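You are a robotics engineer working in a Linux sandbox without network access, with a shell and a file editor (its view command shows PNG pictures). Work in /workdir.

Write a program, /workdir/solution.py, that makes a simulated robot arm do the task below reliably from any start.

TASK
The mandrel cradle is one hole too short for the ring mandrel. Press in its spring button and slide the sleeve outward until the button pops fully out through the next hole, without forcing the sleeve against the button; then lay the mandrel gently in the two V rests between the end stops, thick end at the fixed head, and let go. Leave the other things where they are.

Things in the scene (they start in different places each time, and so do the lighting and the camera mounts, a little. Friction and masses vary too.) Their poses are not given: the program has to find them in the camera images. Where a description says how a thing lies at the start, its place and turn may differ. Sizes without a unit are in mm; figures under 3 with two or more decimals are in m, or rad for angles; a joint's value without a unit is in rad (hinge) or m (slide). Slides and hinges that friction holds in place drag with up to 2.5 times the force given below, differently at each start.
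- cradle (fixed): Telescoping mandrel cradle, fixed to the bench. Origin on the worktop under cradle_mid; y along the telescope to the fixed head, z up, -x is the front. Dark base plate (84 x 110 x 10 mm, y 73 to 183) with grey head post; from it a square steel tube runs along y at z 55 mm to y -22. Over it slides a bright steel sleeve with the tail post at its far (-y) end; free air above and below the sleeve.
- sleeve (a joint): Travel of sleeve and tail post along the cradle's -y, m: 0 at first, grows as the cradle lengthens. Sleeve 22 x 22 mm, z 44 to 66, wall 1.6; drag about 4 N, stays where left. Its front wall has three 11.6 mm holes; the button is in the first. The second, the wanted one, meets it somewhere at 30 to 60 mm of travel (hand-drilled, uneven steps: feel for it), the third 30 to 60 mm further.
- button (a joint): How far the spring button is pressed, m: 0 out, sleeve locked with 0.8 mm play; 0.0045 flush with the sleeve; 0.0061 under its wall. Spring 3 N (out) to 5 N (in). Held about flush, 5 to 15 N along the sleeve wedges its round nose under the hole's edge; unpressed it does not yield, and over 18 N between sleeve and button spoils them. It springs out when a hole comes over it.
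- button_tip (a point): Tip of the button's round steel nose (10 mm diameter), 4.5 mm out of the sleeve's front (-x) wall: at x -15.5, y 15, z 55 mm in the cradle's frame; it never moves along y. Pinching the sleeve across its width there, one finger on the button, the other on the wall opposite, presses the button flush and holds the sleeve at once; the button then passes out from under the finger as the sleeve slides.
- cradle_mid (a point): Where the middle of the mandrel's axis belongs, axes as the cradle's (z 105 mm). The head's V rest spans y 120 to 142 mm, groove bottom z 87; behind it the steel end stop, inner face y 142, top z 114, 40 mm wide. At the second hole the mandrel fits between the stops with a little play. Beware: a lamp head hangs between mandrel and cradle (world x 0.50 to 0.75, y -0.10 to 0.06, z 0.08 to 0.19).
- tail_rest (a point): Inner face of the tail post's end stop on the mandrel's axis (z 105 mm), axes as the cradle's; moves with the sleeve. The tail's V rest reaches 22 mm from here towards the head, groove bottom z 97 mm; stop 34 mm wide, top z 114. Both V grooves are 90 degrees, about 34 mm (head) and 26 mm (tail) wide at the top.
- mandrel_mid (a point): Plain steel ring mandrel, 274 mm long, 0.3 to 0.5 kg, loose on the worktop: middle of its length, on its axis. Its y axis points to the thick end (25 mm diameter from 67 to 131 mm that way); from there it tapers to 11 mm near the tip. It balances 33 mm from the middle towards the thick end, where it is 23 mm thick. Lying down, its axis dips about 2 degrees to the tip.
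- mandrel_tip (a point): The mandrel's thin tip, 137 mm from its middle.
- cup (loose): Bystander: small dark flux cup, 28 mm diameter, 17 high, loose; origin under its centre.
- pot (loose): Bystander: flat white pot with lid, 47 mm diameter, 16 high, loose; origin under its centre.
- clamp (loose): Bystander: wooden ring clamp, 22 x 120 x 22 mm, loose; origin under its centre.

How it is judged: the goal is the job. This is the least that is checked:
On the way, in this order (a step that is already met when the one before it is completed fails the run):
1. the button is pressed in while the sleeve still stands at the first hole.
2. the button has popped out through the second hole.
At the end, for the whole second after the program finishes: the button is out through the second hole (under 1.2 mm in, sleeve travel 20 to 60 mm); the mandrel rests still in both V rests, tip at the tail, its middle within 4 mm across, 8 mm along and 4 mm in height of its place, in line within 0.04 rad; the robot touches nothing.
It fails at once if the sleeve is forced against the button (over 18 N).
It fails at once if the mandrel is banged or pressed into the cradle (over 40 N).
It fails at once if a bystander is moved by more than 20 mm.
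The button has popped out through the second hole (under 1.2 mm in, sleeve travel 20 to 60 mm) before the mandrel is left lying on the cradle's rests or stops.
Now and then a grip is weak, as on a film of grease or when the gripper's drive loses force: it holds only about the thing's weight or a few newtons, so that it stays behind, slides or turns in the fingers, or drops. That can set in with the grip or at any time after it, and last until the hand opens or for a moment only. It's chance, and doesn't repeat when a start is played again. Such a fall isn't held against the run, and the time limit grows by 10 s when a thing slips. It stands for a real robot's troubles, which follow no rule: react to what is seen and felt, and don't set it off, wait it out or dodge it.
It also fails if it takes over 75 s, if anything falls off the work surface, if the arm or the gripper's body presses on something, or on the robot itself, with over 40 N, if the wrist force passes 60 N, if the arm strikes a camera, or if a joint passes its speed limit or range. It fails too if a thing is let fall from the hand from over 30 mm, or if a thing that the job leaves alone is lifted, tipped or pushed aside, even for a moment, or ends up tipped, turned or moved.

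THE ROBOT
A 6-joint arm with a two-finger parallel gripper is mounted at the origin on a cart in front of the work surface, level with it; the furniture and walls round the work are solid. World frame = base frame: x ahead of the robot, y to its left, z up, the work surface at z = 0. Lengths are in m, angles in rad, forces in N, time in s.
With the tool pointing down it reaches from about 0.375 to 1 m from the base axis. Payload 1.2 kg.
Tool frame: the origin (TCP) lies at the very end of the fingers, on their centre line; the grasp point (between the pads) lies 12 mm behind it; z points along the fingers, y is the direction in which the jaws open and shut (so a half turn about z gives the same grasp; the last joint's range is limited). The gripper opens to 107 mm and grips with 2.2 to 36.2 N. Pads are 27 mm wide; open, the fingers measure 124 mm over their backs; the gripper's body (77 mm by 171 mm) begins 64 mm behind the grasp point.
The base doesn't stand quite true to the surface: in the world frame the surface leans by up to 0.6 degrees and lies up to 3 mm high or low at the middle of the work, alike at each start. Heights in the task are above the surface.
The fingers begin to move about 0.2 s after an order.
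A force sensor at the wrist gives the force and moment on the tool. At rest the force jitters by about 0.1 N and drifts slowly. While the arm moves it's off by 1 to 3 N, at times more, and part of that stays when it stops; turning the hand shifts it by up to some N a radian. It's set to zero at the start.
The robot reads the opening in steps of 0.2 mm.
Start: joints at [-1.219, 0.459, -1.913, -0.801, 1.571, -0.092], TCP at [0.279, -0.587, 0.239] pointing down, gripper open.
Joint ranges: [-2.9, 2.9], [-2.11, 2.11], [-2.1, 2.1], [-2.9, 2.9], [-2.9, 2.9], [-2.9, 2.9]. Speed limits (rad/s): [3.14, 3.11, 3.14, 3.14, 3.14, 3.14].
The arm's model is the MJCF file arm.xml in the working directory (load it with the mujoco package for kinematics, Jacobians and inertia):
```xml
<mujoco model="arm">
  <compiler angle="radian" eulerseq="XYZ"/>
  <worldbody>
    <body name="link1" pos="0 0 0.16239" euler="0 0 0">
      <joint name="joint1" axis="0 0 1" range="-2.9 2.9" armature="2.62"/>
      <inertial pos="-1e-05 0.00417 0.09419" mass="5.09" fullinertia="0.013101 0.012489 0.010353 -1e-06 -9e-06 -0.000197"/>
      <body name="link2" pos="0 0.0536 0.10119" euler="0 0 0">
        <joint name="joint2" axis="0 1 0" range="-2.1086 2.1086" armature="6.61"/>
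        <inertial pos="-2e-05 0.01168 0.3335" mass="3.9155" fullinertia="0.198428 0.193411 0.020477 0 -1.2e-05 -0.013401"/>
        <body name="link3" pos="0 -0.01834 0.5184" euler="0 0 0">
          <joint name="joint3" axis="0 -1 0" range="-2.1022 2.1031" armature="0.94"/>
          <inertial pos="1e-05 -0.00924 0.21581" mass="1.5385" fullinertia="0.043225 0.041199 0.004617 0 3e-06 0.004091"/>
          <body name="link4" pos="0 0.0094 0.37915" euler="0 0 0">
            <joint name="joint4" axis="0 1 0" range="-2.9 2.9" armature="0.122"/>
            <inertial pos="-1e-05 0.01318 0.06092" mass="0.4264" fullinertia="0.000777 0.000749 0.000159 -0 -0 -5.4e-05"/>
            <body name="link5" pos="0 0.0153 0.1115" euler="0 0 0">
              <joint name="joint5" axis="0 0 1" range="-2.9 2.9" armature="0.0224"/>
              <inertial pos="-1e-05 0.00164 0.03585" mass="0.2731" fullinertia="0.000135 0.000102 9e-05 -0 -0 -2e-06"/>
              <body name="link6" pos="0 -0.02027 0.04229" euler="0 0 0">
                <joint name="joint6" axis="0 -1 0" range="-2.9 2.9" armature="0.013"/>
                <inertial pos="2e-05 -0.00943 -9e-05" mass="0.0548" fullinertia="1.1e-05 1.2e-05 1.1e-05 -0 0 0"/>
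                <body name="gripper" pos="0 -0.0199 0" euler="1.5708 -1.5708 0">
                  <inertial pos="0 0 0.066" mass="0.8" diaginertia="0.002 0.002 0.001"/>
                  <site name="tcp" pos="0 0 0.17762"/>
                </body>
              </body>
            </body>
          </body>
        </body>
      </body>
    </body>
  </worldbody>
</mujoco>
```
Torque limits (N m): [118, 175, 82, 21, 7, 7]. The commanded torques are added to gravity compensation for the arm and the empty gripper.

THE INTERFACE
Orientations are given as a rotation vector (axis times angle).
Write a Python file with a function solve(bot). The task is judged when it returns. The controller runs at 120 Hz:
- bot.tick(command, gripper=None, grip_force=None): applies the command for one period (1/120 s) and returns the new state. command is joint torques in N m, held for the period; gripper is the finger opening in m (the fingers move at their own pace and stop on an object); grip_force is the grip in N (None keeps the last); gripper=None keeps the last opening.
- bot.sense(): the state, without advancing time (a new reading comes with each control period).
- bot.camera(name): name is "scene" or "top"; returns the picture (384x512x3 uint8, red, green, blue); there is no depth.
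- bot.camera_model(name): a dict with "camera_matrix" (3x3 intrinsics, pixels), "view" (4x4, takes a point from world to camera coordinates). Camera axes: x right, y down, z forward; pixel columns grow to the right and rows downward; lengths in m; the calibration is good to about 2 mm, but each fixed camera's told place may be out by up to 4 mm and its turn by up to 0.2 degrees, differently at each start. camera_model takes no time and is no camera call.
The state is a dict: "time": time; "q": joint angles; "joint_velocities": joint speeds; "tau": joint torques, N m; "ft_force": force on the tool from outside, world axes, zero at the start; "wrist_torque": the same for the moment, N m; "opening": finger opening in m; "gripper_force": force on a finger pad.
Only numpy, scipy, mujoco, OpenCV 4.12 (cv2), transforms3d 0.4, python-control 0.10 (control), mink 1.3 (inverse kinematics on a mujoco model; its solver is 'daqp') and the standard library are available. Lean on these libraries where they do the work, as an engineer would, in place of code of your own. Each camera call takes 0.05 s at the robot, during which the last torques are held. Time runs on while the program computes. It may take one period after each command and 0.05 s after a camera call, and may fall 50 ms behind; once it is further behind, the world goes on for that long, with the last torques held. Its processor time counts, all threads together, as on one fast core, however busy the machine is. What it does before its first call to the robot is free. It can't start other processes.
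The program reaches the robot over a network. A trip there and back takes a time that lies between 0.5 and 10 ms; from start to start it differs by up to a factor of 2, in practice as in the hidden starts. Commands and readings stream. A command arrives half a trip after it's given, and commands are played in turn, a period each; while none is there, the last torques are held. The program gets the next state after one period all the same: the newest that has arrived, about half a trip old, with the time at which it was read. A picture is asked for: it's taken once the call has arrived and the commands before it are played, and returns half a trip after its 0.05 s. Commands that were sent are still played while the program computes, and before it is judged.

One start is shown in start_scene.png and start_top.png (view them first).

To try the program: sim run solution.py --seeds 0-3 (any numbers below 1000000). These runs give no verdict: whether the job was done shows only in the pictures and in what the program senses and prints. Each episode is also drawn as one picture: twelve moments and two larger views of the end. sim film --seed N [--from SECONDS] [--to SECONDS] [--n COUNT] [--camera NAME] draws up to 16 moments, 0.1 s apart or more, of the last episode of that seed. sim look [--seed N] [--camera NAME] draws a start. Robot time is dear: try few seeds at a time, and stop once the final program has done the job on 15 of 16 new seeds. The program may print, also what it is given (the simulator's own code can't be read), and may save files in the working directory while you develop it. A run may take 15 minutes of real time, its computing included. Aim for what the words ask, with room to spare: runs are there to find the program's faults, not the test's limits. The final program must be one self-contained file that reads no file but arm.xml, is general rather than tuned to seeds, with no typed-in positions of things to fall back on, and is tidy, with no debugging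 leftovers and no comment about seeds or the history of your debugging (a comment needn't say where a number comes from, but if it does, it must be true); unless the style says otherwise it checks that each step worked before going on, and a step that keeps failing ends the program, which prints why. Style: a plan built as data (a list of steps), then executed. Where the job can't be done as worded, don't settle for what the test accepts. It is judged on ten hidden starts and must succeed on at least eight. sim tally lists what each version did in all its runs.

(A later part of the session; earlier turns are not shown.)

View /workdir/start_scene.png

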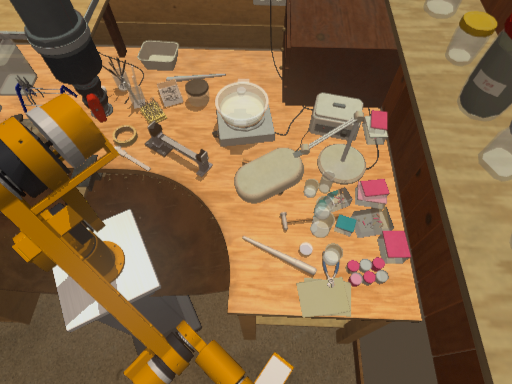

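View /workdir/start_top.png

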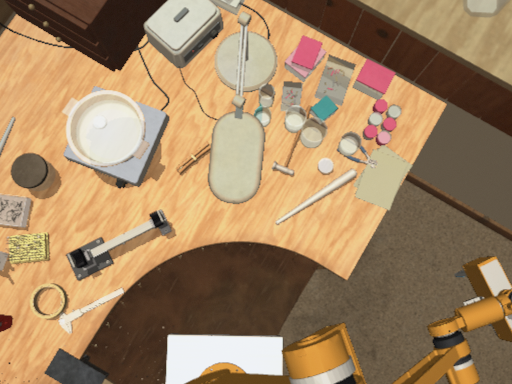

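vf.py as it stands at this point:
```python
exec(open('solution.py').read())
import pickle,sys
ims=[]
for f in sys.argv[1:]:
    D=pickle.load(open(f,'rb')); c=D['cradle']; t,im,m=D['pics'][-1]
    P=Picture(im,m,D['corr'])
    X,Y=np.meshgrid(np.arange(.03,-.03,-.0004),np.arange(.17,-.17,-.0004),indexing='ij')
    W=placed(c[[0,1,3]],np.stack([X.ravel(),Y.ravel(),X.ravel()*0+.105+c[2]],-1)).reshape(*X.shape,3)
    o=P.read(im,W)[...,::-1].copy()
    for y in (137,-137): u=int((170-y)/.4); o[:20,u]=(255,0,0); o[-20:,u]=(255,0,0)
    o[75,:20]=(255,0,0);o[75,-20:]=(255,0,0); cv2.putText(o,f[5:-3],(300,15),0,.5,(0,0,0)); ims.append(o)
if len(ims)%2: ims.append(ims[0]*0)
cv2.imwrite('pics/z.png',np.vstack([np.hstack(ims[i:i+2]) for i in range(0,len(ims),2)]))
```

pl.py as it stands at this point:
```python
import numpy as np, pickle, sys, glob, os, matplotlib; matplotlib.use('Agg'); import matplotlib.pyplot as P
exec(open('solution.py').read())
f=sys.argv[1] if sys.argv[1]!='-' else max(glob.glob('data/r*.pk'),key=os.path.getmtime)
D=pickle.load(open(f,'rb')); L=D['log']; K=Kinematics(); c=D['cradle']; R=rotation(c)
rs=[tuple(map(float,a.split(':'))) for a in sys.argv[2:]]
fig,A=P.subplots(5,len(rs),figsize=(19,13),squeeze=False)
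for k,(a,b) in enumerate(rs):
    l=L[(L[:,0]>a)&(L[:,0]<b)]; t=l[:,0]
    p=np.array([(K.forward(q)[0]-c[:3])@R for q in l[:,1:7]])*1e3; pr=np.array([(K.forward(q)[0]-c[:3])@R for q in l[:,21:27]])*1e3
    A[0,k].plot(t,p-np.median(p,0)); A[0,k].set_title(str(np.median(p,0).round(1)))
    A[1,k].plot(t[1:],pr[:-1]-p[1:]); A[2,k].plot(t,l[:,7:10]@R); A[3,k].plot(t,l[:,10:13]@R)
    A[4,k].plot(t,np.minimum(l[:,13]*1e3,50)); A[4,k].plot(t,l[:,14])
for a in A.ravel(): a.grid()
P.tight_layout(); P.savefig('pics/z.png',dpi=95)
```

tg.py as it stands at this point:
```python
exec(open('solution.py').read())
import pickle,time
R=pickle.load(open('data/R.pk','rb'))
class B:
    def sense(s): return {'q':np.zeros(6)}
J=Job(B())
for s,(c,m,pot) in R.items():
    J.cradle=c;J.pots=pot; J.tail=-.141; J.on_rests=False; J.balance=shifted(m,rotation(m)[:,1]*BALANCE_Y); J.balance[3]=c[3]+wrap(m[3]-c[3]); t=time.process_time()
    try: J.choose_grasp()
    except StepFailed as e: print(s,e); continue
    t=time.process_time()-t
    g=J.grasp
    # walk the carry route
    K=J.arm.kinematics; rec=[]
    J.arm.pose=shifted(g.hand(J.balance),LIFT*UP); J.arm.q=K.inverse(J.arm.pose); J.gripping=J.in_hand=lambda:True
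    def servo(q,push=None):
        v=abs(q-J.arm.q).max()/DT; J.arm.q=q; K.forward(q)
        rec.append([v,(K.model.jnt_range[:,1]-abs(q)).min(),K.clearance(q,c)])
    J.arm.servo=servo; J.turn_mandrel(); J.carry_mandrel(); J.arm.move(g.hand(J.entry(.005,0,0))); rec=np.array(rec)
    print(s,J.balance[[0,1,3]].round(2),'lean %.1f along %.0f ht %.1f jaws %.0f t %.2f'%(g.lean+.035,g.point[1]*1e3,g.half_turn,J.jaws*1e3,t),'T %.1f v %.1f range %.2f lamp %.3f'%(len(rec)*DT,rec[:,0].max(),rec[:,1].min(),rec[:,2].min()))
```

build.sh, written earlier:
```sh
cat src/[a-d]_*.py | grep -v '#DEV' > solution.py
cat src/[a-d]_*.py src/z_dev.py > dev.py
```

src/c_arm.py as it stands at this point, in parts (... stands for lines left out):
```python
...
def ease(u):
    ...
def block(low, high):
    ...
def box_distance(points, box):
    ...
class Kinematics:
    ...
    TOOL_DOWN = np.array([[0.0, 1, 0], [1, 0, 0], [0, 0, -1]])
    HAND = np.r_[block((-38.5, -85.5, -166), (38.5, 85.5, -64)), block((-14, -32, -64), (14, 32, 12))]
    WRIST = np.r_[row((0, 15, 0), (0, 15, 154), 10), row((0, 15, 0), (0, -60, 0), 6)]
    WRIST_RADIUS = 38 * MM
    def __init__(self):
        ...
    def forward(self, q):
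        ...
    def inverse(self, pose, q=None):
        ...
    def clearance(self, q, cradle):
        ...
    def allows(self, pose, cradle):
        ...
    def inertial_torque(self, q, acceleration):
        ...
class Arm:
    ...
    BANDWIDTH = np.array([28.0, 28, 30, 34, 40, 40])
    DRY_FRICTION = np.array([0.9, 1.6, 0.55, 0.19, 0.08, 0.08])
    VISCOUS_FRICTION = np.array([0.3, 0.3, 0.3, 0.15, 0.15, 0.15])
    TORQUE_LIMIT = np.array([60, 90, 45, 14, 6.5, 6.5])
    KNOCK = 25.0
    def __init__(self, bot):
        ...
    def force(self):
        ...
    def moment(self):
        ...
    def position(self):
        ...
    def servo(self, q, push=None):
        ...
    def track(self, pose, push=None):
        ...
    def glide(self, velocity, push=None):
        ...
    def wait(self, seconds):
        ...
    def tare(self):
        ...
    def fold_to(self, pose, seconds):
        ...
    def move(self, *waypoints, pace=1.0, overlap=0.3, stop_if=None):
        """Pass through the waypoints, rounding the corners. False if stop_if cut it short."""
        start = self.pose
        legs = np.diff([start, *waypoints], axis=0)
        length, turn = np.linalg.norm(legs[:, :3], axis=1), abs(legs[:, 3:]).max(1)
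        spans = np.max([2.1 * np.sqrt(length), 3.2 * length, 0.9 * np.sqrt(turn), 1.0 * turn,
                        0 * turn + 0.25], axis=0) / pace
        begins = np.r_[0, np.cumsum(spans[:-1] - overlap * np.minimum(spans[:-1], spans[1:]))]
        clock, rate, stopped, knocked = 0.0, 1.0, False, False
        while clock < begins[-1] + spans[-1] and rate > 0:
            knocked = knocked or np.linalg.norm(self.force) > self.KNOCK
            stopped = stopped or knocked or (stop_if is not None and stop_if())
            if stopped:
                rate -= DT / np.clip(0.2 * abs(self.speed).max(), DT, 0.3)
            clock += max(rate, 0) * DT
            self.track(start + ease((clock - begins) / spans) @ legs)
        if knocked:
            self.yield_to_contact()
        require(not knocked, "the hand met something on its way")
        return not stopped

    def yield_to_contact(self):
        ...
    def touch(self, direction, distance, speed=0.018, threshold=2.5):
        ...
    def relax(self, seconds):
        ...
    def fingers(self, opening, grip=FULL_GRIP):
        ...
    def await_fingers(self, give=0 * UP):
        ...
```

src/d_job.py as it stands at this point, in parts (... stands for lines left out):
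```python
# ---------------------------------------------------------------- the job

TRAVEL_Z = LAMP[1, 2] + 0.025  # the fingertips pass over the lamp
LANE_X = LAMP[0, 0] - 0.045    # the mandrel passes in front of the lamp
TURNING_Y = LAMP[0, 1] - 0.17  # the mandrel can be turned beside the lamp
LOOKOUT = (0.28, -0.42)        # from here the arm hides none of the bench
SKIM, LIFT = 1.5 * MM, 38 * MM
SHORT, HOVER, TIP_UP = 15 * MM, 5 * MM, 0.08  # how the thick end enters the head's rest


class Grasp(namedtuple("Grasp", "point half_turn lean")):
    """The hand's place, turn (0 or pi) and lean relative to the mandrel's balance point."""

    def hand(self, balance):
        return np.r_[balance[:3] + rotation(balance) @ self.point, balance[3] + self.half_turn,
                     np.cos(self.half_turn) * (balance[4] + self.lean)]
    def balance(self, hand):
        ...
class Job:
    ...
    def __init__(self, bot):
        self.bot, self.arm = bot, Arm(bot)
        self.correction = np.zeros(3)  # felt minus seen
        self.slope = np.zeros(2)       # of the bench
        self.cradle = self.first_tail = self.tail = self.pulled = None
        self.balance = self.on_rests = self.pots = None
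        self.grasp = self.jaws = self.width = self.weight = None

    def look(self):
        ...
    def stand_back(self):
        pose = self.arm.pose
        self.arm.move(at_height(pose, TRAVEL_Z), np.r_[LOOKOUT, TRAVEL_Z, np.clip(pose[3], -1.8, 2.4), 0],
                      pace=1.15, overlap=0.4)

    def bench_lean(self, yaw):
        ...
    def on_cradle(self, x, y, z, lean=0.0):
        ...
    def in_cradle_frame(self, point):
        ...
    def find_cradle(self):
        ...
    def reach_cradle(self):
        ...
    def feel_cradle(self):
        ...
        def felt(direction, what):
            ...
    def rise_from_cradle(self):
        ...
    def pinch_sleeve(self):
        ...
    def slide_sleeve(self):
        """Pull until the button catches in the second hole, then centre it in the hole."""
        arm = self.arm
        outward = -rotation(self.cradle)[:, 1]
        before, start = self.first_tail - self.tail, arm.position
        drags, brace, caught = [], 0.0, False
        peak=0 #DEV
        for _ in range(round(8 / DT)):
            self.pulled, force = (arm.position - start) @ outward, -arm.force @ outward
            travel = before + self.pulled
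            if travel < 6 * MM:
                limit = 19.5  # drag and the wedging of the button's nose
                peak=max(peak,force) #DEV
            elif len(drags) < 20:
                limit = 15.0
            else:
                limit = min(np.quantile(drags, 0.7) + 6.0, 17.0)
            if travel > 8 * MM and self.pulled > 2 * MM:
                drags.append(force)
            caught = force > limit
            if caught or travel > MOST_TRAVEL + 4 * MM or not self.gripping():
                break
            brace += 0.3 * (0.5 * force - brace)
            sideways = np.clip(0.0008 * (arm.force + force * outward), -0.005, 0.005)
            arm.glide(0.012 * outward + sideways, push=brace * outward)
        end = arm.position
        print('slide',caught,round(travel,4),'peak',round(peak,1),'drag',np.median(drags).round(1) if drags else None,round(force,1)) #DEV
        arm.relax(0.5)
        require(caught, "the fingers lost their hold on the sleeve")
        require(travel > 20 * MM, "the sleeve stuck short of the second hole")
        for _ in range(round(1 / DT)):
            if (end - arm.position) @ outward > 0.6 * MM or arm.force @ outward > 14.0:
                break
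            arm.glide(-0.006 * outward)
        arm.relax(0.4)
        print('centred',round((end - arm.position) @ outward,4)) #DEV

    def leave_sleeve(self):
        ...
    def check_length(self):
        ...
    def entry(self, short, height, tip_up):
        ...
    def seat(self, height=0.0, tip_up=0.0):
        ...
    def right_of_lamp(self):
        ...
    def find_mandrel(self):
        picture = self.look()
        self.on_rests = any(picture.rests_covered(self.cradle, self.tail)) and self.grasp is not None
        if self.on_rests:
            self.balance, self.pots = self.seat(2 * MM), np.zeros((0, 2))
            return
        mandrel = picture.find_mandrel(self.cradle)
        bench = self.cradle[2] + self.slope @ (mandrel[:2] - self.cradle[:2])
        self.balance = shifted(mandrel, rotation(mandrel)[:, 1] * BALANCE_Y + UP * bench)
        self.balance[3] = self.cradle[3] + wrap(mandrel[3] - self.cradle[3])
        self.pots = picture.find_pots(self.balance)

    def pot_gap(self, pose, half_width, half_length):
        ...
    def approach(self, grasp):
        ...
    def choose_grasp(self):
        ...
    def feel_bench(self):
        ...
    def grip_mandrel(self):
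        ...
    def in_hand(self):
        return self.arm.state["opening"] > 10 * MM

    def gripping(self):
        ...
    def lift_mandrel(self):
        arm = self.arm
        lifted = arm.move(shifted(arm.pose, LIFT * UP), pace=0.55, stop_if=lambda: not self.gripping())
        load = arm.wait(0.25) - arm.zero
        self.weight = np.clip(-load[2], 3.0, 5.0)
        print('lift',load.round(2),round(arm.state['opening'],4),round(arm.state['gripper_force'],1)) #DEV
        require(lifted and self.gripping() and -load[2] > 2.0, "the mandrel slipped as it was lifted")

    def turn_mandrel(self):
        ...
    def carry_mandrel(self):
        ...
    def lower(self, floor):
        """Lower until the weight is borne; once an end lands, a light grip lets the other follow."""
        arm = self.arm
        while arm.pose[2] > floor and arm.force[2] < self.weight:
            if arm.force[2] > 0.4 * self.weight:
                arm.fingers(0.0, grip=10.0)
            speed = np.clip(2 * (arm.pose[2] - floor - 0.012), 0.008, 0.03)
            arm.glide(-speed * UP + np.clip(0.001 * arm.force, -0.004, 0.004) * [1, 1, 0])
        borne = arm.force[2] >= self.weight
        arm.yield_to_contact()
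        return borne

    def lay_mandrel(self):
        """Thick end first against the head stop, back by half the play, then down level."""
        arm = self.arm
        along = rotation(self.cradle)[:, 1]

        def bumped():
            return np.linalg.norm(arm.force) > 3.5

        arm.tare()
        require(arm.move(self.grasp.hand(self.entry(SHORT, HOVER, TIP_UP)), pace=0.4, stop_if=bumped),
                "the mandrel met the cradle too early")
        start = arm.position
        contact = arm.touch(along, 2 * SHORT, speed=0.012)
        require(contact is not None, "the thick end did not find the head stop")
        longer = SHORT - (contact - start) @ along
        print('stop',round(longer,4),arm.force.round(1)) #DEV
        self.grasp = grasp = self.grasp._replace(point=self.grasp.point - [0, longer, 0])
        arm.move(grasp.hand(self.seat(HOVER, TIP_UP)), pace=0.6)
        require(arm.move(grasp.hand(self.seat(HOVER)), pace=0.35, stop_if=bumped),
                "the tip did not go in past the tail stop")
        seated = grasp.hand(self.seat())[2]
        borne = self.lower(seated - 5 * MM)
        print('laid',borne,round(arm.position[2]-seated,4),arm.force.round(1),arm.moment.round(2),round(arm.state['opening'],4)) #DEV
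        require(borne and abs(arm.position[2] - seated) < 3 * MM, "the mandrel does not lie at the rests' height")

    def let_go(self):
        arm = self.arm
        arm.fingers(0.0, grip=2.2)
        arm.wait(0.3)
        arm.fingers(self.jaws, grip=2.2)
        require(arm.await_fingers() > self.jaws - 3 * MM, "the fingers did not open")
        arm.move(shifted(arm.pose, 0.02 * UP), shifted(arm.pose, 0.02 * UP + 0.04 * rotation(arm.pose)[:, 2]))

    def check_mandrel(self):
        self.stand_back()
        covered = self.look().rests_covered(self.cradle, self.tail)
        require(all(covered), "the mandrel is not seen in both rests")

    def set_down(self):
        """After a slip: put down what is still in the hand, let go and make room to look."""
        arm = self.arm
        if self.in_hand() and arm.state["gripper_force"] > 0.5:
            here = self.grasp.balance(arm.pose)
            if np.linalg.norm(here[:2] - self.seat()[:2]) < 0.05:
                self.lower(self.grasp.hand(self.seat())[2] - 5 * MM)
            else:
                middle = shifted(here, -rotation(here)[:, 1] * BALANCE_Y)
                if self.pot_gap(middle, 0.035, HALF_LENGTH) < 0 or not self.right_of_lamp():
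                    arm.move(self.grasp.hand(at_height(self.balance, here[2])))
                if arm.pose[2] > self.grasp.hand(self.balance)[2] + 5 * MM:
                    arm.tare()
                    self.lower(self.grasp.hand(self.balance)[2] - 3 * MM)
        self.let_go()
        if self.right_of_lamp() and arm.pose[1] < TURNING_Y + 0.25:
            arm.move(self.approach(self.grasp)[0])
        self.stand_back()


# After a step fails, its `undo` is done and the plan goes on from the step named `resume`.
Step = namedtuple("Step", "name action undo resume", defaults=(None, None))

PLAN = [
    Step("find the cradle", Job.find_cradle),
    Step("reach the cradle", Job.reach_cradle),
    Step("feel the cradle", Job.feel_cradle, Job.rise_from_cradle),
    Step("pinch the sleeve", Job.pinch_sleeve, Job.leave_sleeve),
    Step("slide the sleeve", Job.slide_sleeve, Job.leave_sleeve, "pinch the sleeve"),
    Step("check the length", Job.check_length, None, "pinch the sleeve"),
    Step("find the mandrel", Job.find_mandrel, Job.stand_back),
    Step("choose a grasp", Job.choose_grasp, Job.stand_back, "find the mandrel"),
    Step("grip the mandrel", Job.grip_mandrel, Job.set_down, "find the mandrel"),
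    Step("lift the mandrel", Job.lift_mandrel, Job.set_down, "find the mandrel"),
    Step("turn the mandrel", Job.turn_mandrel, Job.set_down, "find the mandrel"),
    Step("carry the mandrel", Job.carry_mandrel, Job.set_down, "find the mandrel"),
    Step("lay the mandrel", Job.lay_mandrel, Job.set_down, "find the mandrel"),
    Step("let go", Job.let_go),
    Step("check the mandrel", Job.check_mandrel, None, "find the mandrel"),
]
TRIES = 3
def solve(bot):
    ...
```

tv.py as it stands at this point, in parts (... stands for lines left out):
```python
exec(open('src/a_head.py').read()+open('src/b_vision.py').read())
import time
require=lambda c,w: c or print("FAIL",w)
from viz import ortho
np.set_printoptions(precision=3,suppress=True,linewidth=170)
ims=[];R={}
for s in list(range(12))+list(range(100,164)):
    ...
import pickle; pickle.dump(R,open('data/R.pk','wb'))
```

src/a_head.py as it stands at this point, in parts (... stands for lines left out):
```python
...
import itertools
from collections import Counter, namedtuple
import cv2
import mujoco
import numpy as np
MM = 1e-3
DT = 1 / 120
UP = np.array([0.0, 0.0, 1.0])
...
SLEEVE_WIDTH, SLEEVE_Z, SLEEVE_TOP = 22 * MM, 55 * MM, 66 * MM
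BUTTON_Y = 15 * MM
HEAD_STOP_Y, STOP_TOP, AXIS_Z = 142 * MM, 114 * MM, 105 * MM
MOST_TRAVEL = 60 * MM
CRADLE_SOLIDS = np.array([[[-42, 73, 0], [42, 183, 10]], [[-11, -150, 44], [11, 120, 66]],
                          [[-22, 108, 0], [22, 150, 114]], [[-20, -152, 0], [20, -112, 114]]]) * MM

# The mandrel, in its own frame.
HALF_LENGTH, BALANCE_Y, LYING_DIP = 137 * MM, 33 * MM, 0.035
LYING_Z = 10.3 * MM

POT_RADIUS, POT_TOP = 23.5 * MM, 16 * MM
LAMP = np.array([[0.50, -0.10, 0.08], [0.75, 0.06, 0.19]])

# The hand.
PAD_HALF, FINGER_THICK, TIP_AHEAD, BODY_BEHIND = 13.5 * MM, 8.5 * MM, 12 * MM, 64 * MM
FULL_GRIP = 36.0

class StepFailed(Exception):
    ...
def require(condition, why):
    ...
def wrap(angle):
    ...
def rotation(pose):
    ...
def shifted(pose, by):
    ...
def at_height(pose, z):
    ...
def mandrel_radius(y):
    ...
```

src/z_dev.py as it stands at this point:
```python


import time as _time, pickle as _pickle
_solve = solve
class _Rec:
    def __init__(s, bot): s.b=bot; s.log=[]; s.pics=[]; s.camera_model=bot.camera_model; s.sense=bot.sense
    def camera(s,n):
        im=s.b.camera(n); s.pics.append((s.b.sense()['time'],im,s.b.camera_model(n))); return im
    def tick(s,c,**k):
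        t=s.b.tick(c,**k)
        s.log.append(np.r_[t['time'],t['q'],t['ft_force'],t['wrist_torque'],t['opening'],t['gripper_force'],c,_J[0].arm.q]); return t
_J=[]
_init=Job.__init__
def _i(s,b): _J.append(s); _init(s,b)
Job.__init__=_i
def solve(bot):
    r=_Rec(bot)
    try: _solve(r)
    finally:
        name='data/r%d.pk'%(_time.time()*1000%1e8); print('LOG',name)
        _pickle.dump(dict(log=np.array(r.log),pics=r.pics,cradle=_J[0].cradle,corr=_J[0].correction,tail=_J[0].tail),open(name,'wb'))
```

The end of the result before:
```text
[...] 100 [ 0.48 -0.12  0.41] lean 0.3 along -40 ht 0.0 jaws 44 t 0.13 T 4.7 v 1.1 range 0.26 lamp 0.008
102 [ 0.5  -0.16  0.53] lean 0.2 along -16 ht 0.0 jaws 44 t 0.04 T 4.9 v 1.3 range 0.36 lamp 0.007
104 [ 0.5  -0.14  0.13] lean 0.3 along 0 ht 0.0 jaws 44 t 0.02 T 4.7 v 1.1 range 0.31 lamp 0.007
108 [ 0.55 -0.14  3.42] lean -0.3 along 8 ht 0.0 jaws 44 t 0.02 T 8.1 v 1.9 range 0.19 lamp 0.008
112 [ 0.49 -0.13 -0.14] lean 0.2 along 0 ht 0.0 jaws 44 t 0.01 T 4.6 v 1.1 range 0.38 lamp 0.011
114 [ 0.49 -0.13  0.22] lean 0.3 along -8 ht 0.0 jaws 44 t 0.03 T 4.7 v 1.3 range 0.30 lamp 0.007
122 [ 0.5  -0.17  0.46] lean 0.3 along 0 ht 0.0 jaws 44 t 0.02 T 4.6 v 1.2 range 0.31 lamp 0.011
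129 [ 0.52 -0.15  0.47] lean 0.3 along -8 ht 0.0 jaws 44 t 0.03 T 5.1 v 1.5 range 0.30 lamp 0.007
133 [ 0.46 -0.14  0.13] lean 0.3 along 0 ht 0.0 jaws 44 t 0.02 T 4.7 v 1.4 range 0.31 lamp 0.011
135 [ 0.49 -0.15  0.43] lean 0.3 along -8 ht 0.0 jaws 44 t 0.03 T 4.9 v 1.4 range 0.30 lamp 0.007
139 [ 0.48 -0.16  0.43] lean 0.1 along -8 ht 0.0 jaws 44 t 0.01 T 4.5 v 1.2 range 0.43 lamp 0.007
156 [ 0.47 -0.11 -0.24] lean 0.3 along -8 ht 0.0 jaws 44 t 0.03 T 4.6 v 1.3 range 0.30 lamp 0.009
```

```bash
cd /workdir; sim run dev.py --seeds 0-2; sim run dev.py --seeds 156-156; sim tally | tail -3
```

```text
seed 0: ran (43.27 s, 0.38 s of it while the program computed)
  peaks (forces smoothed over 0.04 s; joint_speed as a share of its limit): {'wrist_N': 12.28, 'joint_speed': 0.83}
  printed:
    0.0 find the cradle: 0.1 reach the cradle: 3.5 feel the cradle: shift [-0.0034  0.0036 -0.0047]
    10.7 pinch the sleeve: pinch 0.0219 36.0 [ 0.1 -0.6 -1.7]
    11.9 slide the sleeve: slide True 0.0337 peak 12.8 drag 6.7 13.3
    centred 0.0007
    16.1 check the length: tail -0.1065 -0.1395
    17.8 find the mandrel: 17.9 choose a grasp: grasp [ 0.544 -0.11   0.007  3.438  0.035] -0.2 0.048 False 0.044 [[0.57, -0.266]]
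    17.9 grip the mandrel: bench 0.0032
    grip 0.024 36.0 [-0.1 -0.  -0.6]
    24.6 lift the mandrel: lift [-0.07  0.02 -3.05 -0.26 -0.08  0.  ] 0.024 36.0
    25.6 turn the mandrel: 30.1 carry the mandrel: 33.0 lay the mandrel: stop 0.0018 [ 0.  -1.   0.3]
    laid True 0.0001 [0.4 1.  1.7] [-0.13 -0.23  0.13] 0.0245
    38.0 let go: 39.5 check the mandrel: done: the mandrel lies in the lengthened cradle
    LOG data/r14748333.pk
seed 1: ran (39.7 s, 0.26 s of it while the program computed)
  peaks (forces smoothed over 0.04 s; joint_speed as a share of its limit): {'wrist_N': 11.0, 'joint_speed': 0.93}
  printed:
    0.0 find the cradle: 0.1 reach the cradle: 3.5 feel the cradle: shift [ 0.     -0.0031 -0.0045]
    10.1 pinch the sleeve: pinch 0.0219 36.0 [ 0.8 -0.1 -1.9]
    11.3 slide the sleeve: slide True 0.0342 peak 11.1 drag 5.7 12.0
    centred 0.0007
    15.5 check the length: tail -0.1065 -0.14
    17.2 find the mandrel: 17.3 choose a grasp: grasp [ 0.437 -0.225  0.007  2.642  0.035] 0.0 0.0 False 0.044 [[0.601, -0.261]]
    17.3 grip the mandrel: bench 0.0041
    grip 0.0217 36.0 [ 0.2  0.2 -2.6]
    22.7 lift the mandrel: lift [ 0.22  0.01 -3.48 -0.   -0.01  0.  ] 0.0217 36.0
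    23.7 turn the mandrel: 27.0 carry the mandrel: 29.9 lay the mandrel: stop 0.0023 [ 0.3 -0.7 -0.1]
    laid True 0.0025 [0.6 0.1 2.4] [-0.02 -0.2  -0.  ] 0.0219
    34.5 let go: 36.0 check the mandrel: done: the mandrel lies in the lengthened cradle
    LOG data/r14746318.pk
seed 2: ran (42.38 s, 0.26 s of it while the program computed)
  peaks (forces smoothed over 0.04 s; joint_speed as a share of its limit): {'wrist_N': 13.1, 'joint_speed': 0.84}
  printed:
    0.0 find the cradle: 0.1 reach the cradle: 3.5 feel the cradle: shift [-0.0036  0.0031 -0.0047]
    10.7 pinch the sleeve: pinch 0.0219 36.0 [-0.2 -0.5 -1.3]
    11.9 slide the sleeve: slide True 0.0339 peak 13.3 drag 7.5 13.8
    centred 0.0007
    16.1 check the length: tail -0.106 -0.1395
    17.8 find the mandrel: 17.9 choose a grasp: grasp [ 0.549 -0.311  0.007  3.394  0.035] 0.0 -0.032 False 0.044 [[0.592, -0.309]]
    17.9 grip the mandrel: bench 0.0051
    grip 0.0194 36.0 [ 0.3 -0.1 -1.4]
    24.3 lift the mandrel: lift [ 0.26 -0.1  -4.56  0.12  0.03 -0.  ] 0.0194 36.0
    25.3 turn the mandrel: 29.6 carry the mandrel: 32.4 lay the mandrel: stop 0.0017 [ 0.7 -0.8 -0.4]
    laid True -0.0001 [1.5 0.6 2.5] [ 0.06 -0.22  0.01] 0.0199
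    37.3 let go: 38.9 check the mandrel: done: the mandrel lies in the lengthened cradle
    LOG data/r14749534.pk
seed 0 drawn, picture: /workdir/pics/film_18_0.png
seed 1 drawn, picture: /workdir/pics/film_18_1.png
seed 2 drawn, picture: /workdir/pics/film_18_2.png
3 run
seed 156: ran (38.29 s, 0.28 s of it while the program computed)
  peaks (forces smoothed over 0.04 s; joint_speed as a share of its limit): {'wrist_N': 11.89, 'joint_speed': 0.65}
  printed:
    0.0 find the cradle: 0.1 reach the cradle: 3.5 feel the cradle: shift [ 0.0021  0.0079 -0.0042]
    10.6 pinch the sleeve: pinch 0.0219 36.0 [-0.2 -0.7 -0.9]
    11.8 slide the sleeve: slide True 0.0343 peak 11.5 drag 6.5 12.7
    centred 0.0007
    15.9 check the length: tail -0.1057 -0.1397
    17.6 find the mandrel: 17.8 choose a grasp: grasp [ 0.464 -0.108  0.007 -0.25   0.035] 0.3 -0.008 False 0.044 [[0.625, -0.305], [0.499, 0.057], [0.504, 0.059]]
    17.8 grip the mandrel: bench 0.0024
    grip 0.0211 35.7 [ 0.   0.1 -1.8]
    22.9 lift the mandrel: lift [-0.11  0.49 -3.95 -0.23  0.06  0.02] 0.0206 35.9
    23.9 turn the mandrel: 25.2 carry the mandrel: 28.0 lay the mandrel: stop -0.0035 [ 0.7 -0.9 -0.3]
    laid True 0.0014 [0.9 0.3 1.3] [-0.01 -0.15 -0.05] 0.0213
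    33.3 let go: 34.8 check the mandrel: done: the mandrel lies in the lengthened cradle
    LOG data/r14792006.pk
seed 156 drawn, picture: /workdir/pics/film_19_156.png
1 run
version 5, dev.py: 1 runs, on seeds 3; peak wrist force 12 N, highest fall 0 mm, largest shift of a thing to be left alone 0 mm
version 6, dev.py: 4 runs, on seeds 0-2,156; peak wrist force 13 N, highest fall 0 mm, largest shift of a thing to be left alone 0 mm
The program as it stands hasn't run.
```

```bash
cd /workdir; python vf.py data/r14748333.pk data/r14746318.pk data/r14749534.pk data/r14792006.pk; cp pics/z.png pics/z2.png; python pl.py data/r14746318.pk 0:4 10:16 17:30 30:36
```

View /workdir/pics/z2.png

View /workdir/pics/z.png

View /workdir/pics/film_18_0.png

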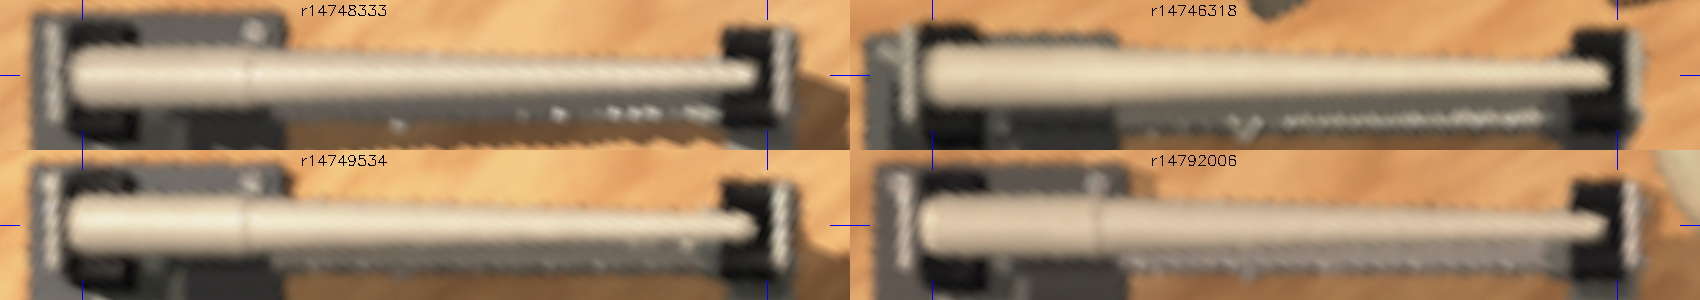

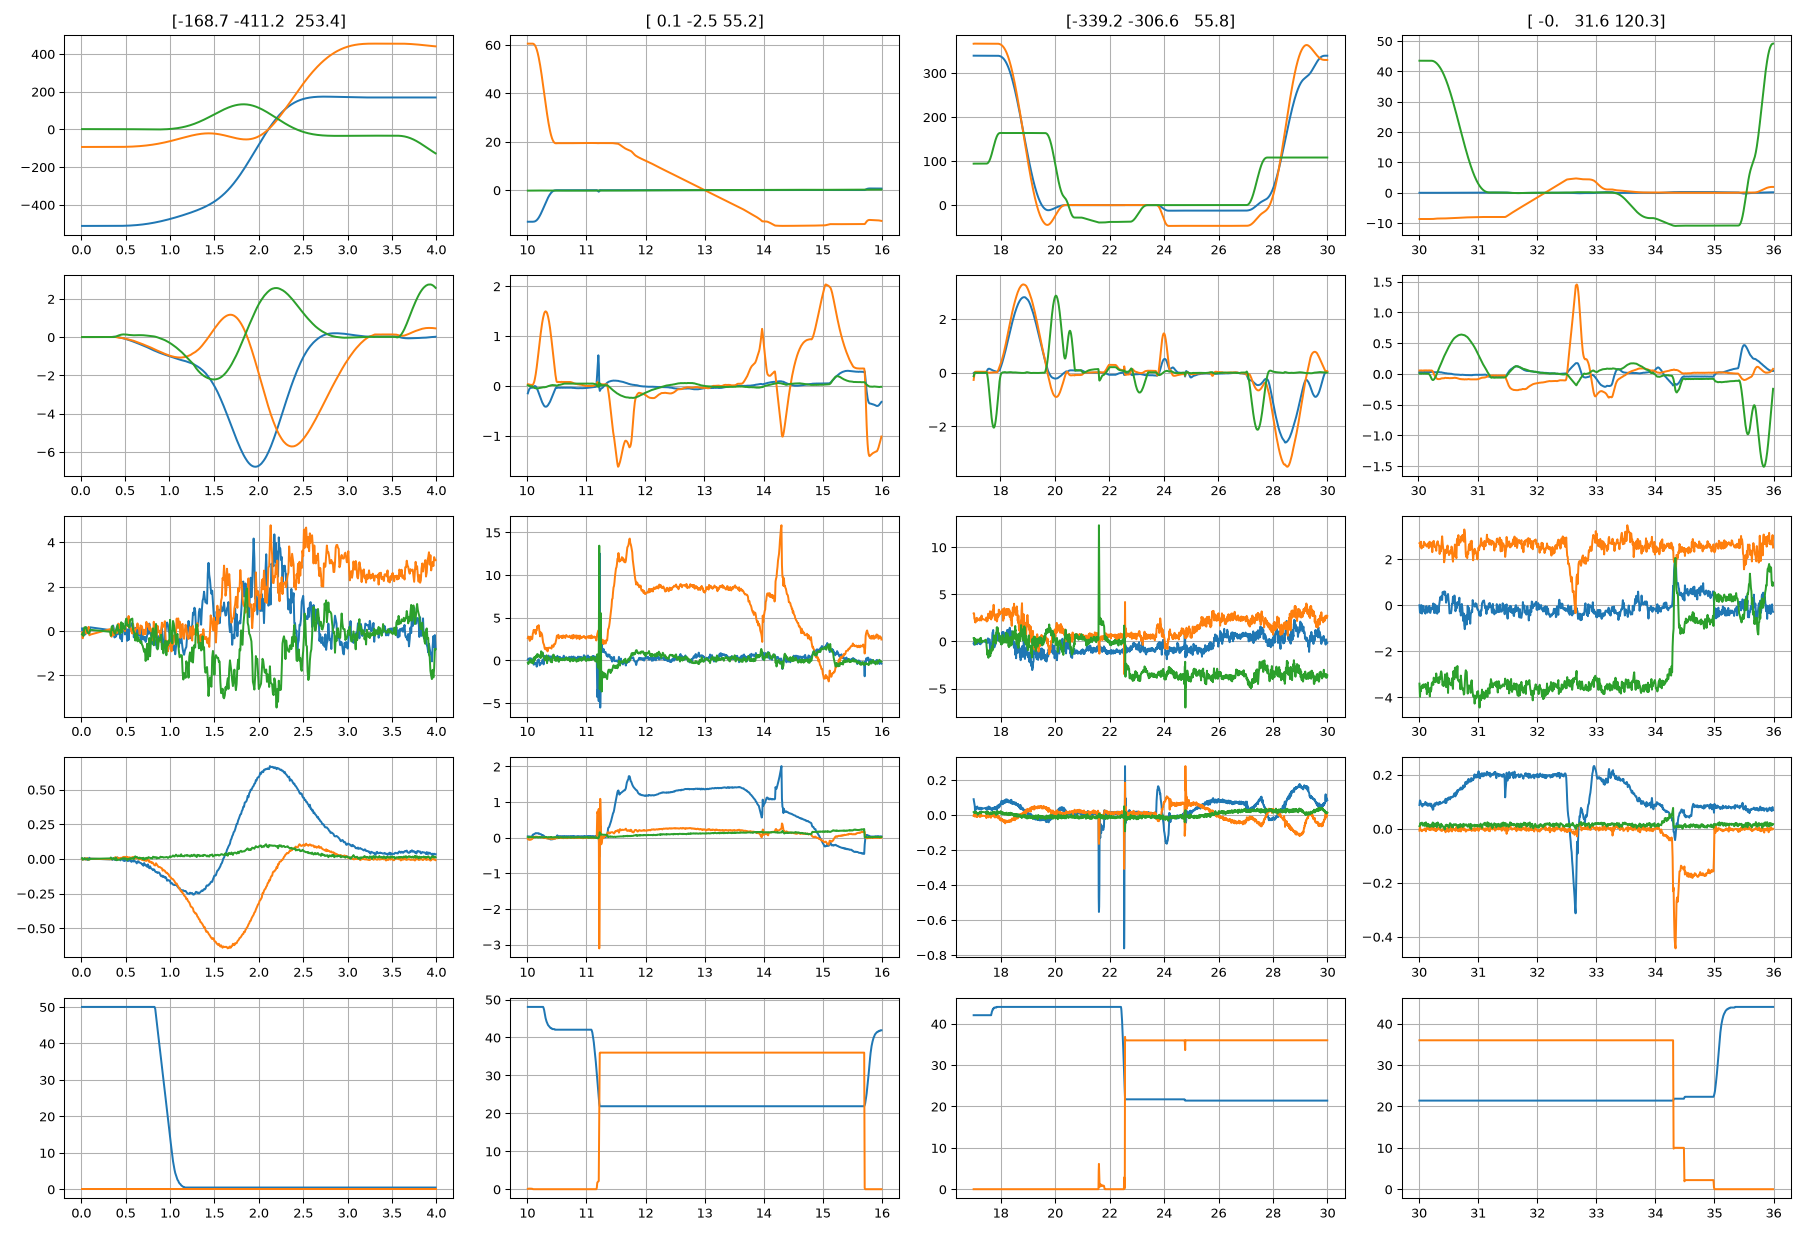

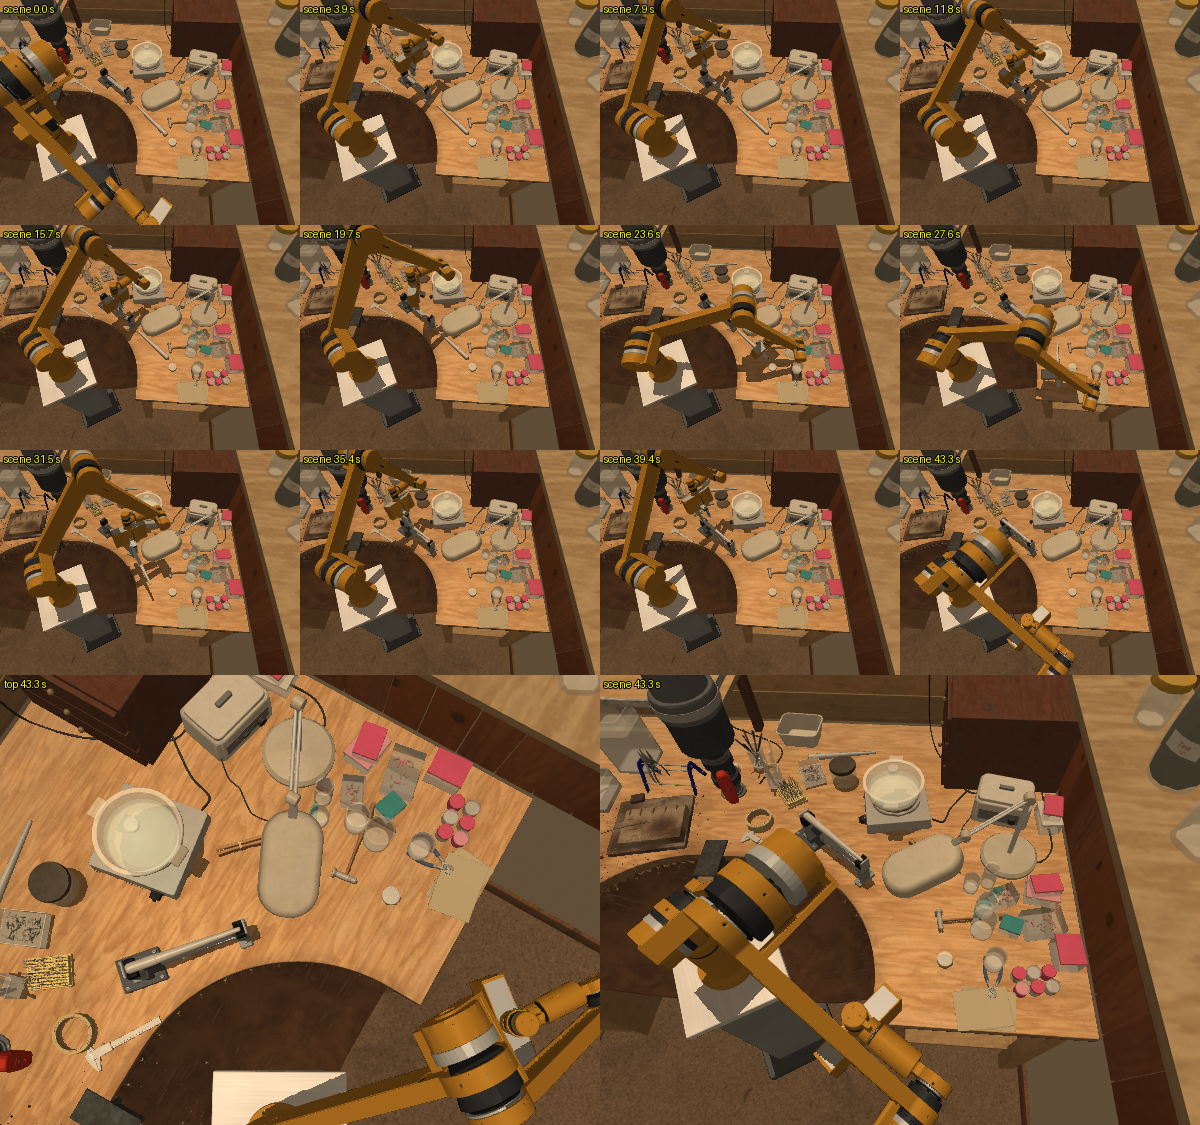

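```bash
cd /workdir; python - <<'E'
import pickle,numpy as np
for f in ('14748333','14746318','14749534'):
    L=pickle.load(open('data/r%s.pk'%f,'rb'))['log']; v=np.diff(L[:,1:7],axis=0)/np.diff(L[:,0])[:,None]
    print(f,[(round(abs(v[:,j]).max(),2),round(L[abs(v[:,j]).argmax(),0],1)) for j in range(6)],abs(L[:,1:7]).max(0).round(2))
E
```

```text
14748333 [(np.float64(2.18), np.float64(40.8)), (np.float64(0.66), np.float64(21.9)), (np.float64(0.93), np.float64(40.4)), (np.float64(2.06), np.float64(1.8)), (np.float64(1.97), np.float64(1.8)), (np.float64(2.64), np.float64(20.1))] [1.22 1.18 1.97 2.62 1.81 2.62]
14746318 [(np.float64(1.73), np.float64(37.3)), (np.float64(0.44), np.float64(36.9)), (np.float64(0.93), np.float64(36.9)), (np.float64(2.15), np.float64(1.8)), (np.float64(1.97), np.float64(1.8)), (np.float64(2.96), np.float64(18.8))] [1.22 1.06 1.91 2.62 1.61 1.95]
14749534 [(np.float64(1.88), np.float64(40.0)), (np.float64(0.67), np.float64(21.6)), (np.float64(0.92), np.float64(25.6)), (np.float64(2.05), np.float64(1.8)), (np.float64(1.97), np.float64(1.8)), (np.float64(2.66), np.float64(19.9))] [1.22 1.16 1.91 2.55 1.62 2.47]
```

```bash
cd /workdir; python - <<'E'
s=open('src/c_arm.py').read()
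a=s.index('        start = self.pose\n        legs'); b=s.index('        begins =')
s=s[:a]+'''        start = self.pose
        poses = np.array([start, *waypoints])
        legs = np.diff(poses, axis=0)
        length = np.linalg.norm(legs[:, :3], axis=1)
        swing = np.diff(np.arctan2(poses[:, 1], poses[:, 0]))
        turn = np.abs([1.4 * swing, legs[:, 3] - swing, legs[:, 4]]).max(0)  # base, last joint, wrist
        spans = np.max([2.1 * np.sqrt(length), 3.2 * length, 0.9 * np.sqrt(turn), 0.95 * turn], axis=0)
        spans = np.maximum(spans, 0.25) / pace
'''+s[b:]
open('src/c_arm.py','w').write(s)

s=open('src/d_job.py').read()
s=s.replace('''np.clip(pose[3], -1.8, 2.4), 0],
                      pace=1.15, overlap=0.4)''','''np.clip(pose[3], -1.8, 2.4), 0])''')
s=s.replace("if travel < 6 * MM:","if travel < 9 * MM:").replace("if travel > 8 * MM and","if travel > 9 * MM and")
s=s.replace("self.balance = self.on_rests = self.pots = None","self.balance = self.on_rests = self.pots = self.left_short = None")
s=s.replace('''        self.on_rests = any(picture.rests_covered(self.cradle, self.tail)) and self.grasp is not None
        if self.on_rests:
            self.balance, self.pots = self.seat(2 * MM), np.zeros((0, 2))
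            return
''','''        self.on_rests = self.grasp is not None and any(picture.rests_covered(self.cradle, self.tail))
        if self.on_rests:
            tip_on_stop = HEAD_STOP_Y - self.left_short - 2 * HALF_LENGTH < self.tail - 2 * MM
            self.balance = self.entry(self.left_short, 0, TIP_ON_STOP if tip_on_stop else 0)
            self.pots = np.zeros((0, 2))
            return
''')
s=s.replace('''SHORT, HOVER, TIP_UP = 15 * MM, 5 * MM, 0.08  # how the thick end enters the head's rest
''','''SHORT, HOVER, TIP_UP = 15 * MM, 5 * MM, 0.08  # how the thick end enters the head's rest
TIP_ON_STOP = (STOP_TOP + mandrel_radius(-HALF_LENGTH) - AXIS_Z) / (2 * HALF_LENGTH)
''')
s=s.replace("require(borne and abs(arm.position[2] - seated) < 3 * MM,","require(borne and arm.position[2] < seated + 3.5 * MM,")
s=s.replace('''        arm.fingers(0.0, grip=2.2)
        arm.wait(0.3)
''','''        here = self.grasp.balance(arm.pose)
        thick_end = self.in_cradle_frame(here[:3])[1] + HALF_LENGTH - BALANCE_Y
        self.left_short = np.clip(HEAD_STOP_Y - thick_end, 0, SHORT)
        arm.fingers(arm.opening, grip=2.2)
        arm.wait(0.3)
''')
a=s.index('    def set_down'); b=s.index('# After a step fails')
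s=s[:a]+'''    def back_to_bench(self):
        """Take the mandrel back to just above a free piece of bench."""
        arm, low = self.arm, self.balance[2] + LIFT
        here = self.grasp.balance(arm.pose)
        if not self.right_of_lamp():
            route = [at_height(self.balance, here[2])]
        elif here[2] > low + 0.01:
            route = [np.array([LANE_X, TURNING_Y, z, 0, 0]) for z in (here[2], low)]
        else:
            route = [here]
        middle = shifted(route[-1], -rotation(route[-1])[:, 1] * BALANCE_Y)
        if self.pot_gap(middle, 0.035, HALF_LENGTH) < 0:
            route.append(at_height(self.balance, route[-1][2]))
        arm.move(*map(self.grasp.hand, route), stop_if=lambda: not self.in_hand())
        arm.tare()

    def set_down(self):
        """After a slip: put down what is still in the hand, let go and make room to look."""
        arm = self.arm
        if self.in_hand() and np.linalg.norm(arm.pose[:2] - self.grasp.hand(self.seat())[:2]) < 0.05:
            self.lower(self.grasp.hand(self.seat())[2] - 5 * MM)
        elif self.in_hand() and arm.pose[2] > self.grasp.hand(self.balance)[2] + 4 * MM:
            self.back_to_bench()
            self.lower(self.grasp.hand(self.balance)[2] - 3 * MM)
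        self.let_go()
        if arm.pose[1] < LAMP[:, 1].mean() and arm.pose[2] < LAMP[1, 2]:
            arm.move(np.array([LANE_X, TURNING_Y, TRAVEL_Z, arm.pose[3], 0]))
        self.stand_back()


'''+s[b:]
s=s.replace('''        return self.arm.state["opening"] > 10 * MM
''','''        return self.arm.opening == 0 and self.arm.state["opening"] > 10 * MM
''')
s=s.replace("while arm.pose[2] > floor and arm.force[2] < self.weight:","while arm.pose[2] > floor and arm.force[2] < self.weight and self.in_hand():")
s=s.replace("self.grasp = self.jaws = self.width = self.weight = None","self.grasp = self.jaws = self.width = None\n        self.weight = WEIGHTS[1]")
s=s.replace("np.clip(-load[2], 3.0, 5.0)","np.clip(-load[2], *WEIGHTS)")
open('src/d_job.py','w').write(s)
s=open('src/a_head.py').read()
s=s.replace("LYING_Z = 10.3 * MM\n","LYING_Z = 10.3 * MM\nWEIGHTS = (3.0, 5.0)\n")
open('src/a_head.py','w').write(s)

s=open('src/z_dev.py').read()
s=s.replace('''        t=s.b.tick(c,**k)
''','''        f=_ACT[0] if _ACT else None
        on=f is not None and s.log[-1][0]>f['t']
        if on and k.get('gripper',0)>0: _ACT.clear(); on=False
        if on:
            asked=k['grip_force']; k['grip_force']=min(asked,f['g'])
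            if f.get('drop') and s.log[-1][0]<f['t']+.12: k['gripper']=.03
        t=s.b.tick(c,**k)
        if on and f.get('hide') and asked>30:
            t=dict(t)
            if t['gripper_force']<30: t['gripper_force']*=36/f['g']; t['opening']-=f['hide']
''')
s=s.replace("_J=[]\n","""_J=[]; _ACT=[]
def _wrap(st):
    def run(job):
        if FAULTS and FAULTS[0][0]==st.name:
            f=FAULTS.pop(0)[1]; f['t']=job.arm.state['time']+f['after']; _ACT[:]=[f]; print('[INJECT]',f)
        st.action(job)
        if st.name=='check the length' and PROBE:
            a=job.arm; a.move(job.on_cradle(0,.015,.15),job.on_cradle(0,.015,.055)); a.tare()
            for w in np.linspace(.034,.02,240): a.fingers(w,2.2); a.glide(np.clip(.003*a.force@rotation(job.cradle)[:,0],-.01,.01)*rotation(job.cradle)[:,0])
            a.await_fingers(rotation(job.cradle)[:,0]); print('[BUTTON WIDTH]',a.state['opening'],a.force.round(1)); a.fingers(.042); a.await_fingers(); a.move(job.on_cradle(0,.06,.15))
    return st._replace(action=run)
PLAN[:]=map(_wrap,PLAN)
FAULTS=[]; PROBE=False
""")
open('src/z_dev.py','w').write(s)
E
sh build.sh; python tg.py | awk '/cannot/ || $0~/ v [2-9]/'
(cat dev.py; echo "FAULTS=[('slide the sleeve',dict(after=1.3,g=2.2,hide=1e-9)),('turn the mandrel',dict(after=1.0,g=3.0))]; PROBE=True") > f1.py
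(cat dev.py; echo "FAULTS=[('pinch the sleeve',dict(after=0.,g=2.2)),('lay the mandrel',dict(after=0.3,g=2.5,hide=.0009))]") > f2.py
(cat dev.py; echo "FAULTS=[('carry the mandrel',dict(after=0.9,g=2.2,drop=1))]") > f3.py
sim run f1.py --seeds 6-6; sim run f2.py --seeds 4-4; sim run f3.py --seeds 9-9
```

```text
108 [ 0.55 -0.14  3.42] lean -0.3 along 8 ht 0.0 jaws 44 t 0.02 T 7.9 v 2.0 range 0.19 lamp 0.008
seed 6: ran (63.41 s, 0.33 s of it while the program computed)
  peaks (forces smoothed over 0.04 s; joint_speed as a share of its limit): {'wrist_N': 11.8, 'joint_speed': 0.66}
  printed:
    0.0 find the cradle: 0.1 reach the cradle: 3.5 feel the cradle: shift [ 0.001   0.0035 -0.005 ]
    10.4 pinch the sleeve: pinch 0.0219 35.9 [-0.4 -0.6 -0.7]
    11.7 slide the sleeve: [INJECT] {'after': 1.3, 'g': 2.2, 'hide': 1e-09, 't': 12.975000000000001}
    slide False 0.0158 peak 12.1 drag 6.4 4.4
    'slide the sleeve' failed: the fingers lost their hold on the sleeve
    tail -0.1077 -0.123
    15.1 pinch the sleeve: pinch 0.0219 35.9 [-1.1 -1.4 -1. ]
    16.8 slide the sleeve: slide True 0.0334 peak 0 drag 6.5 12.9
    centred 0.0007
    19.7 check the length: tail -0.1077 -0.1402
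    [BUTTON WIDTH] 0.026334 [ 0.1 -0.  -0.2]
    26.3 find the mandrel: 26.4 choose a grasp: grasp [ 0.492 -0.256  0.006  2.698  0.035] 0.0 0.0 False 0.044 [[0.613, -0.278]]
    26.4 grip the mandrel: bench 0.0051
    grip 0.0217 36.0 [ 0.4  0.2 -1.6]
    32.9 lift the mandrel: lift [ 0.08 -0.14 -3.28 -0.01 -0.01  0.  ] 0.0217 36.0
    33.9 turn the mandrel: [INJECT] {'after': 1.0, 'g': 3.0, 't': 34.925}
    'turn the mandrel' failed: the mandrel slipped as it was turned
    41.7 find the mandrel: 41.8 choose a grasp: grasp [ 0.454 -0.269  0.011  2.359  0.035] 0.0 0.0 False 0.044 [[0.613, -0.278]]
    41.8 grip the mandrel: bench 0.0002
    grip 0.0216 36.0 [-0.   0.2 -2.3]
    46.1 lift the mandrel: lift [-0.22 -0.16 -3.61 -0.02 -0.    0.01] 0.0216 36.0
    47.1 turn the mandrel: 49.8 carry the mandrel: 52.9 lay the mandrel: stop 0.0011 [ 0. -1. -0.]
    laid True 0.0004 [0.4 0.4 1.9] [ 0.01 -0.14  0.  ] 0.0222
    57.8 let go: 59.3 check the mandrel: done: the mandrel lies in the lengthened cradle
    LOG data/r14953022.pk
seed 6 drawn, picture: /workdir/pics/film_20_6.png
1 run
seed 4: ran (59.98 s, 0.27 s of it while the program computed)
  peaks (forces smoothed over 0.04 s; joint_speed as a share of its limit): {'wrist_N': 11.77, 'joint_speed': 0.67}
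  printed:
    0.0 find the cradle: 0.1 reach the cradle: 3.5 feel the cradle: shift [ 0.0035  0.0016 -0.005 ]
    10.2 pinch the sleeve: [INJECT] {'after': 0.0, 'g': 2.2, 't': 10.2167}
    pinch 0.0219 36.0 [ 0.4 -0.4 -0.7]
    11.5 slide the sleeve: slide True 0.0339 peak 11.8 drag 6.3 12.4
    centred 0.0007
    15.6 check the length: tail -0.1062 -0.1392
    17.2 find the mandrel: 17.4 choose a grasp: grasp [ 0.495 -0.158  0.006  0.427  0.035] 0.3 0.0 False 0.044 [[0.631, -0.257]]
    17.4 grip the mandrel: bench 0.0037
    grip 0.0219 35.6 [ 0.3 -0.5 -1.6]
    22.7 lift the mandrel: lift [-0.25 -0.45 -5.13 -0.23 -0.09 -0.  ] 0.0219 35.5
    23.7 turn the mandrel: 25.0 carry the mandrel: 28.0 lay the mandrel: [INJECT] {'after': 0.3, 'g': 2.5, 'hide': 0.0009, 't': 28.275000000000002}
    'lay the mandrel' failed: the mandrel met the cradle too early
    32.5 find the mandrel: 32.6 choose a grasp: grasp [ 0.472  0.284  0.105  0.372 -0.061] 0.0 0.0 False 0.044 []
    32.6 grip the mandrel: grip 0.0005 0.0 [-0.   0.1 -0.1]
    'grip the mandrel' failed: the fingers did not close on the mandrel
    41.2 find the mandrel: 41.4 choose a grasp: grasp [ 0.472  0.284  0.105  0.372 -0.061] 0.0 0.0 False 0.044 []
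    41.4 grip the mandrel: grip 0.0005 0.0 [-0.  -0.2  0. ]
    'grip the mandrel' failed: the fingers did not close on the mandrel
    50.0 find the mandrel: 50.1 choose a grasp: grasp [ 0.472  0.284  0.105  0.372 -0.061] 0.0 0.0 False 0.044 []
    50.1 grip the mandrel: grip 0.0005 0.0 [-0.2  0.1 -0.1]
    'grip the mandrel' failed: the fingers did not close on the mandrel
    giving up: 'grip the mandrel' failed 3 times
    LOG data/r15013021.pk
seed 4 drawn, picture: /workdir/pics/film_21_4.png
1 run
seed 9: ran (58.38 s, 0.34 s of it while the program computed)
  peaks (forces smoothed over 0.04 s; joint_speed as a share of its limit): {'wrist_N': 12.1, 'joint_speed': 0.68}
  printed:
    0.0 find the cradle: 0.1 reach the cradle: 3.5 feel the cradle: shift [-0.0048  0.0047 -0.005 ]
    10.9 pinch the sleeve: pinch 0.0219 36.0 [ 0.9  0.2 -1.4]
    12.1 slide the sleeve: slide True 0.0338 peak 12.8 drag 6.6 13.3
    centred 0.0007
    16.3 check the length: tail -0.1067 -0.1397
    18.0 find the mandrel: 18.1 choose a grasp: grasp [ 0.485 -0.224  0.006  0.247  0.035] 0.0 0.0 False 0.044 [[0.599, -0.257]]
    18.1 grip the mandrel: bench 0.0047
    grip 0.0217 36.0 [-0.   0.3 -2.3]
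    23.4 lift the mandrel: lift [ 0.15  0.02 -4.76  0.02 -0.    0.  ] 0.0217 36.0
    24.4 turn the mandrel: 25.2 carry the mandrel: [INJECT] {'after': 0.9, 'g': 2.2, 'drop': 1, 't': 26.15}
    26.4 lay the mandrel: 'lay the mandrel' failed: the thick end did not find the head stop
    37.3 find the mandrel: 37.4 choose a grasp: grasp [ 0.454 -0.133  0.011  0.003  0.035] 0.2 0.0 False 0.044 [[0.599, -0.257]]
    37.4 grip the mandrel: bench -0.0007
    grip 0.022 36.0 [ 0.2  0.4 -2.1]
    41.9 lift the mandrel: lift [-0.3   0.03 -4.54 -0.15 -0.01 -0.01] 0.022 36.0
    42.9 turn the mandrel: 44.0 carry the mandrel: 47.1 lay the mandrel: stop -0.0045 [ 0.4 -0.6 -0.5]
    laid True -0.0003 [1.5 0.1 3.5] [ 0.03 -0.28 -0.08] 0.0226
    52.7 let go: 54.2 check the mandrel: done: the mandrel lies in the lengthened cradle
    LOG data/r15059417.pk
seed 9 drawn, picture: /workdir/pics/film_22_9.png
1 run
```

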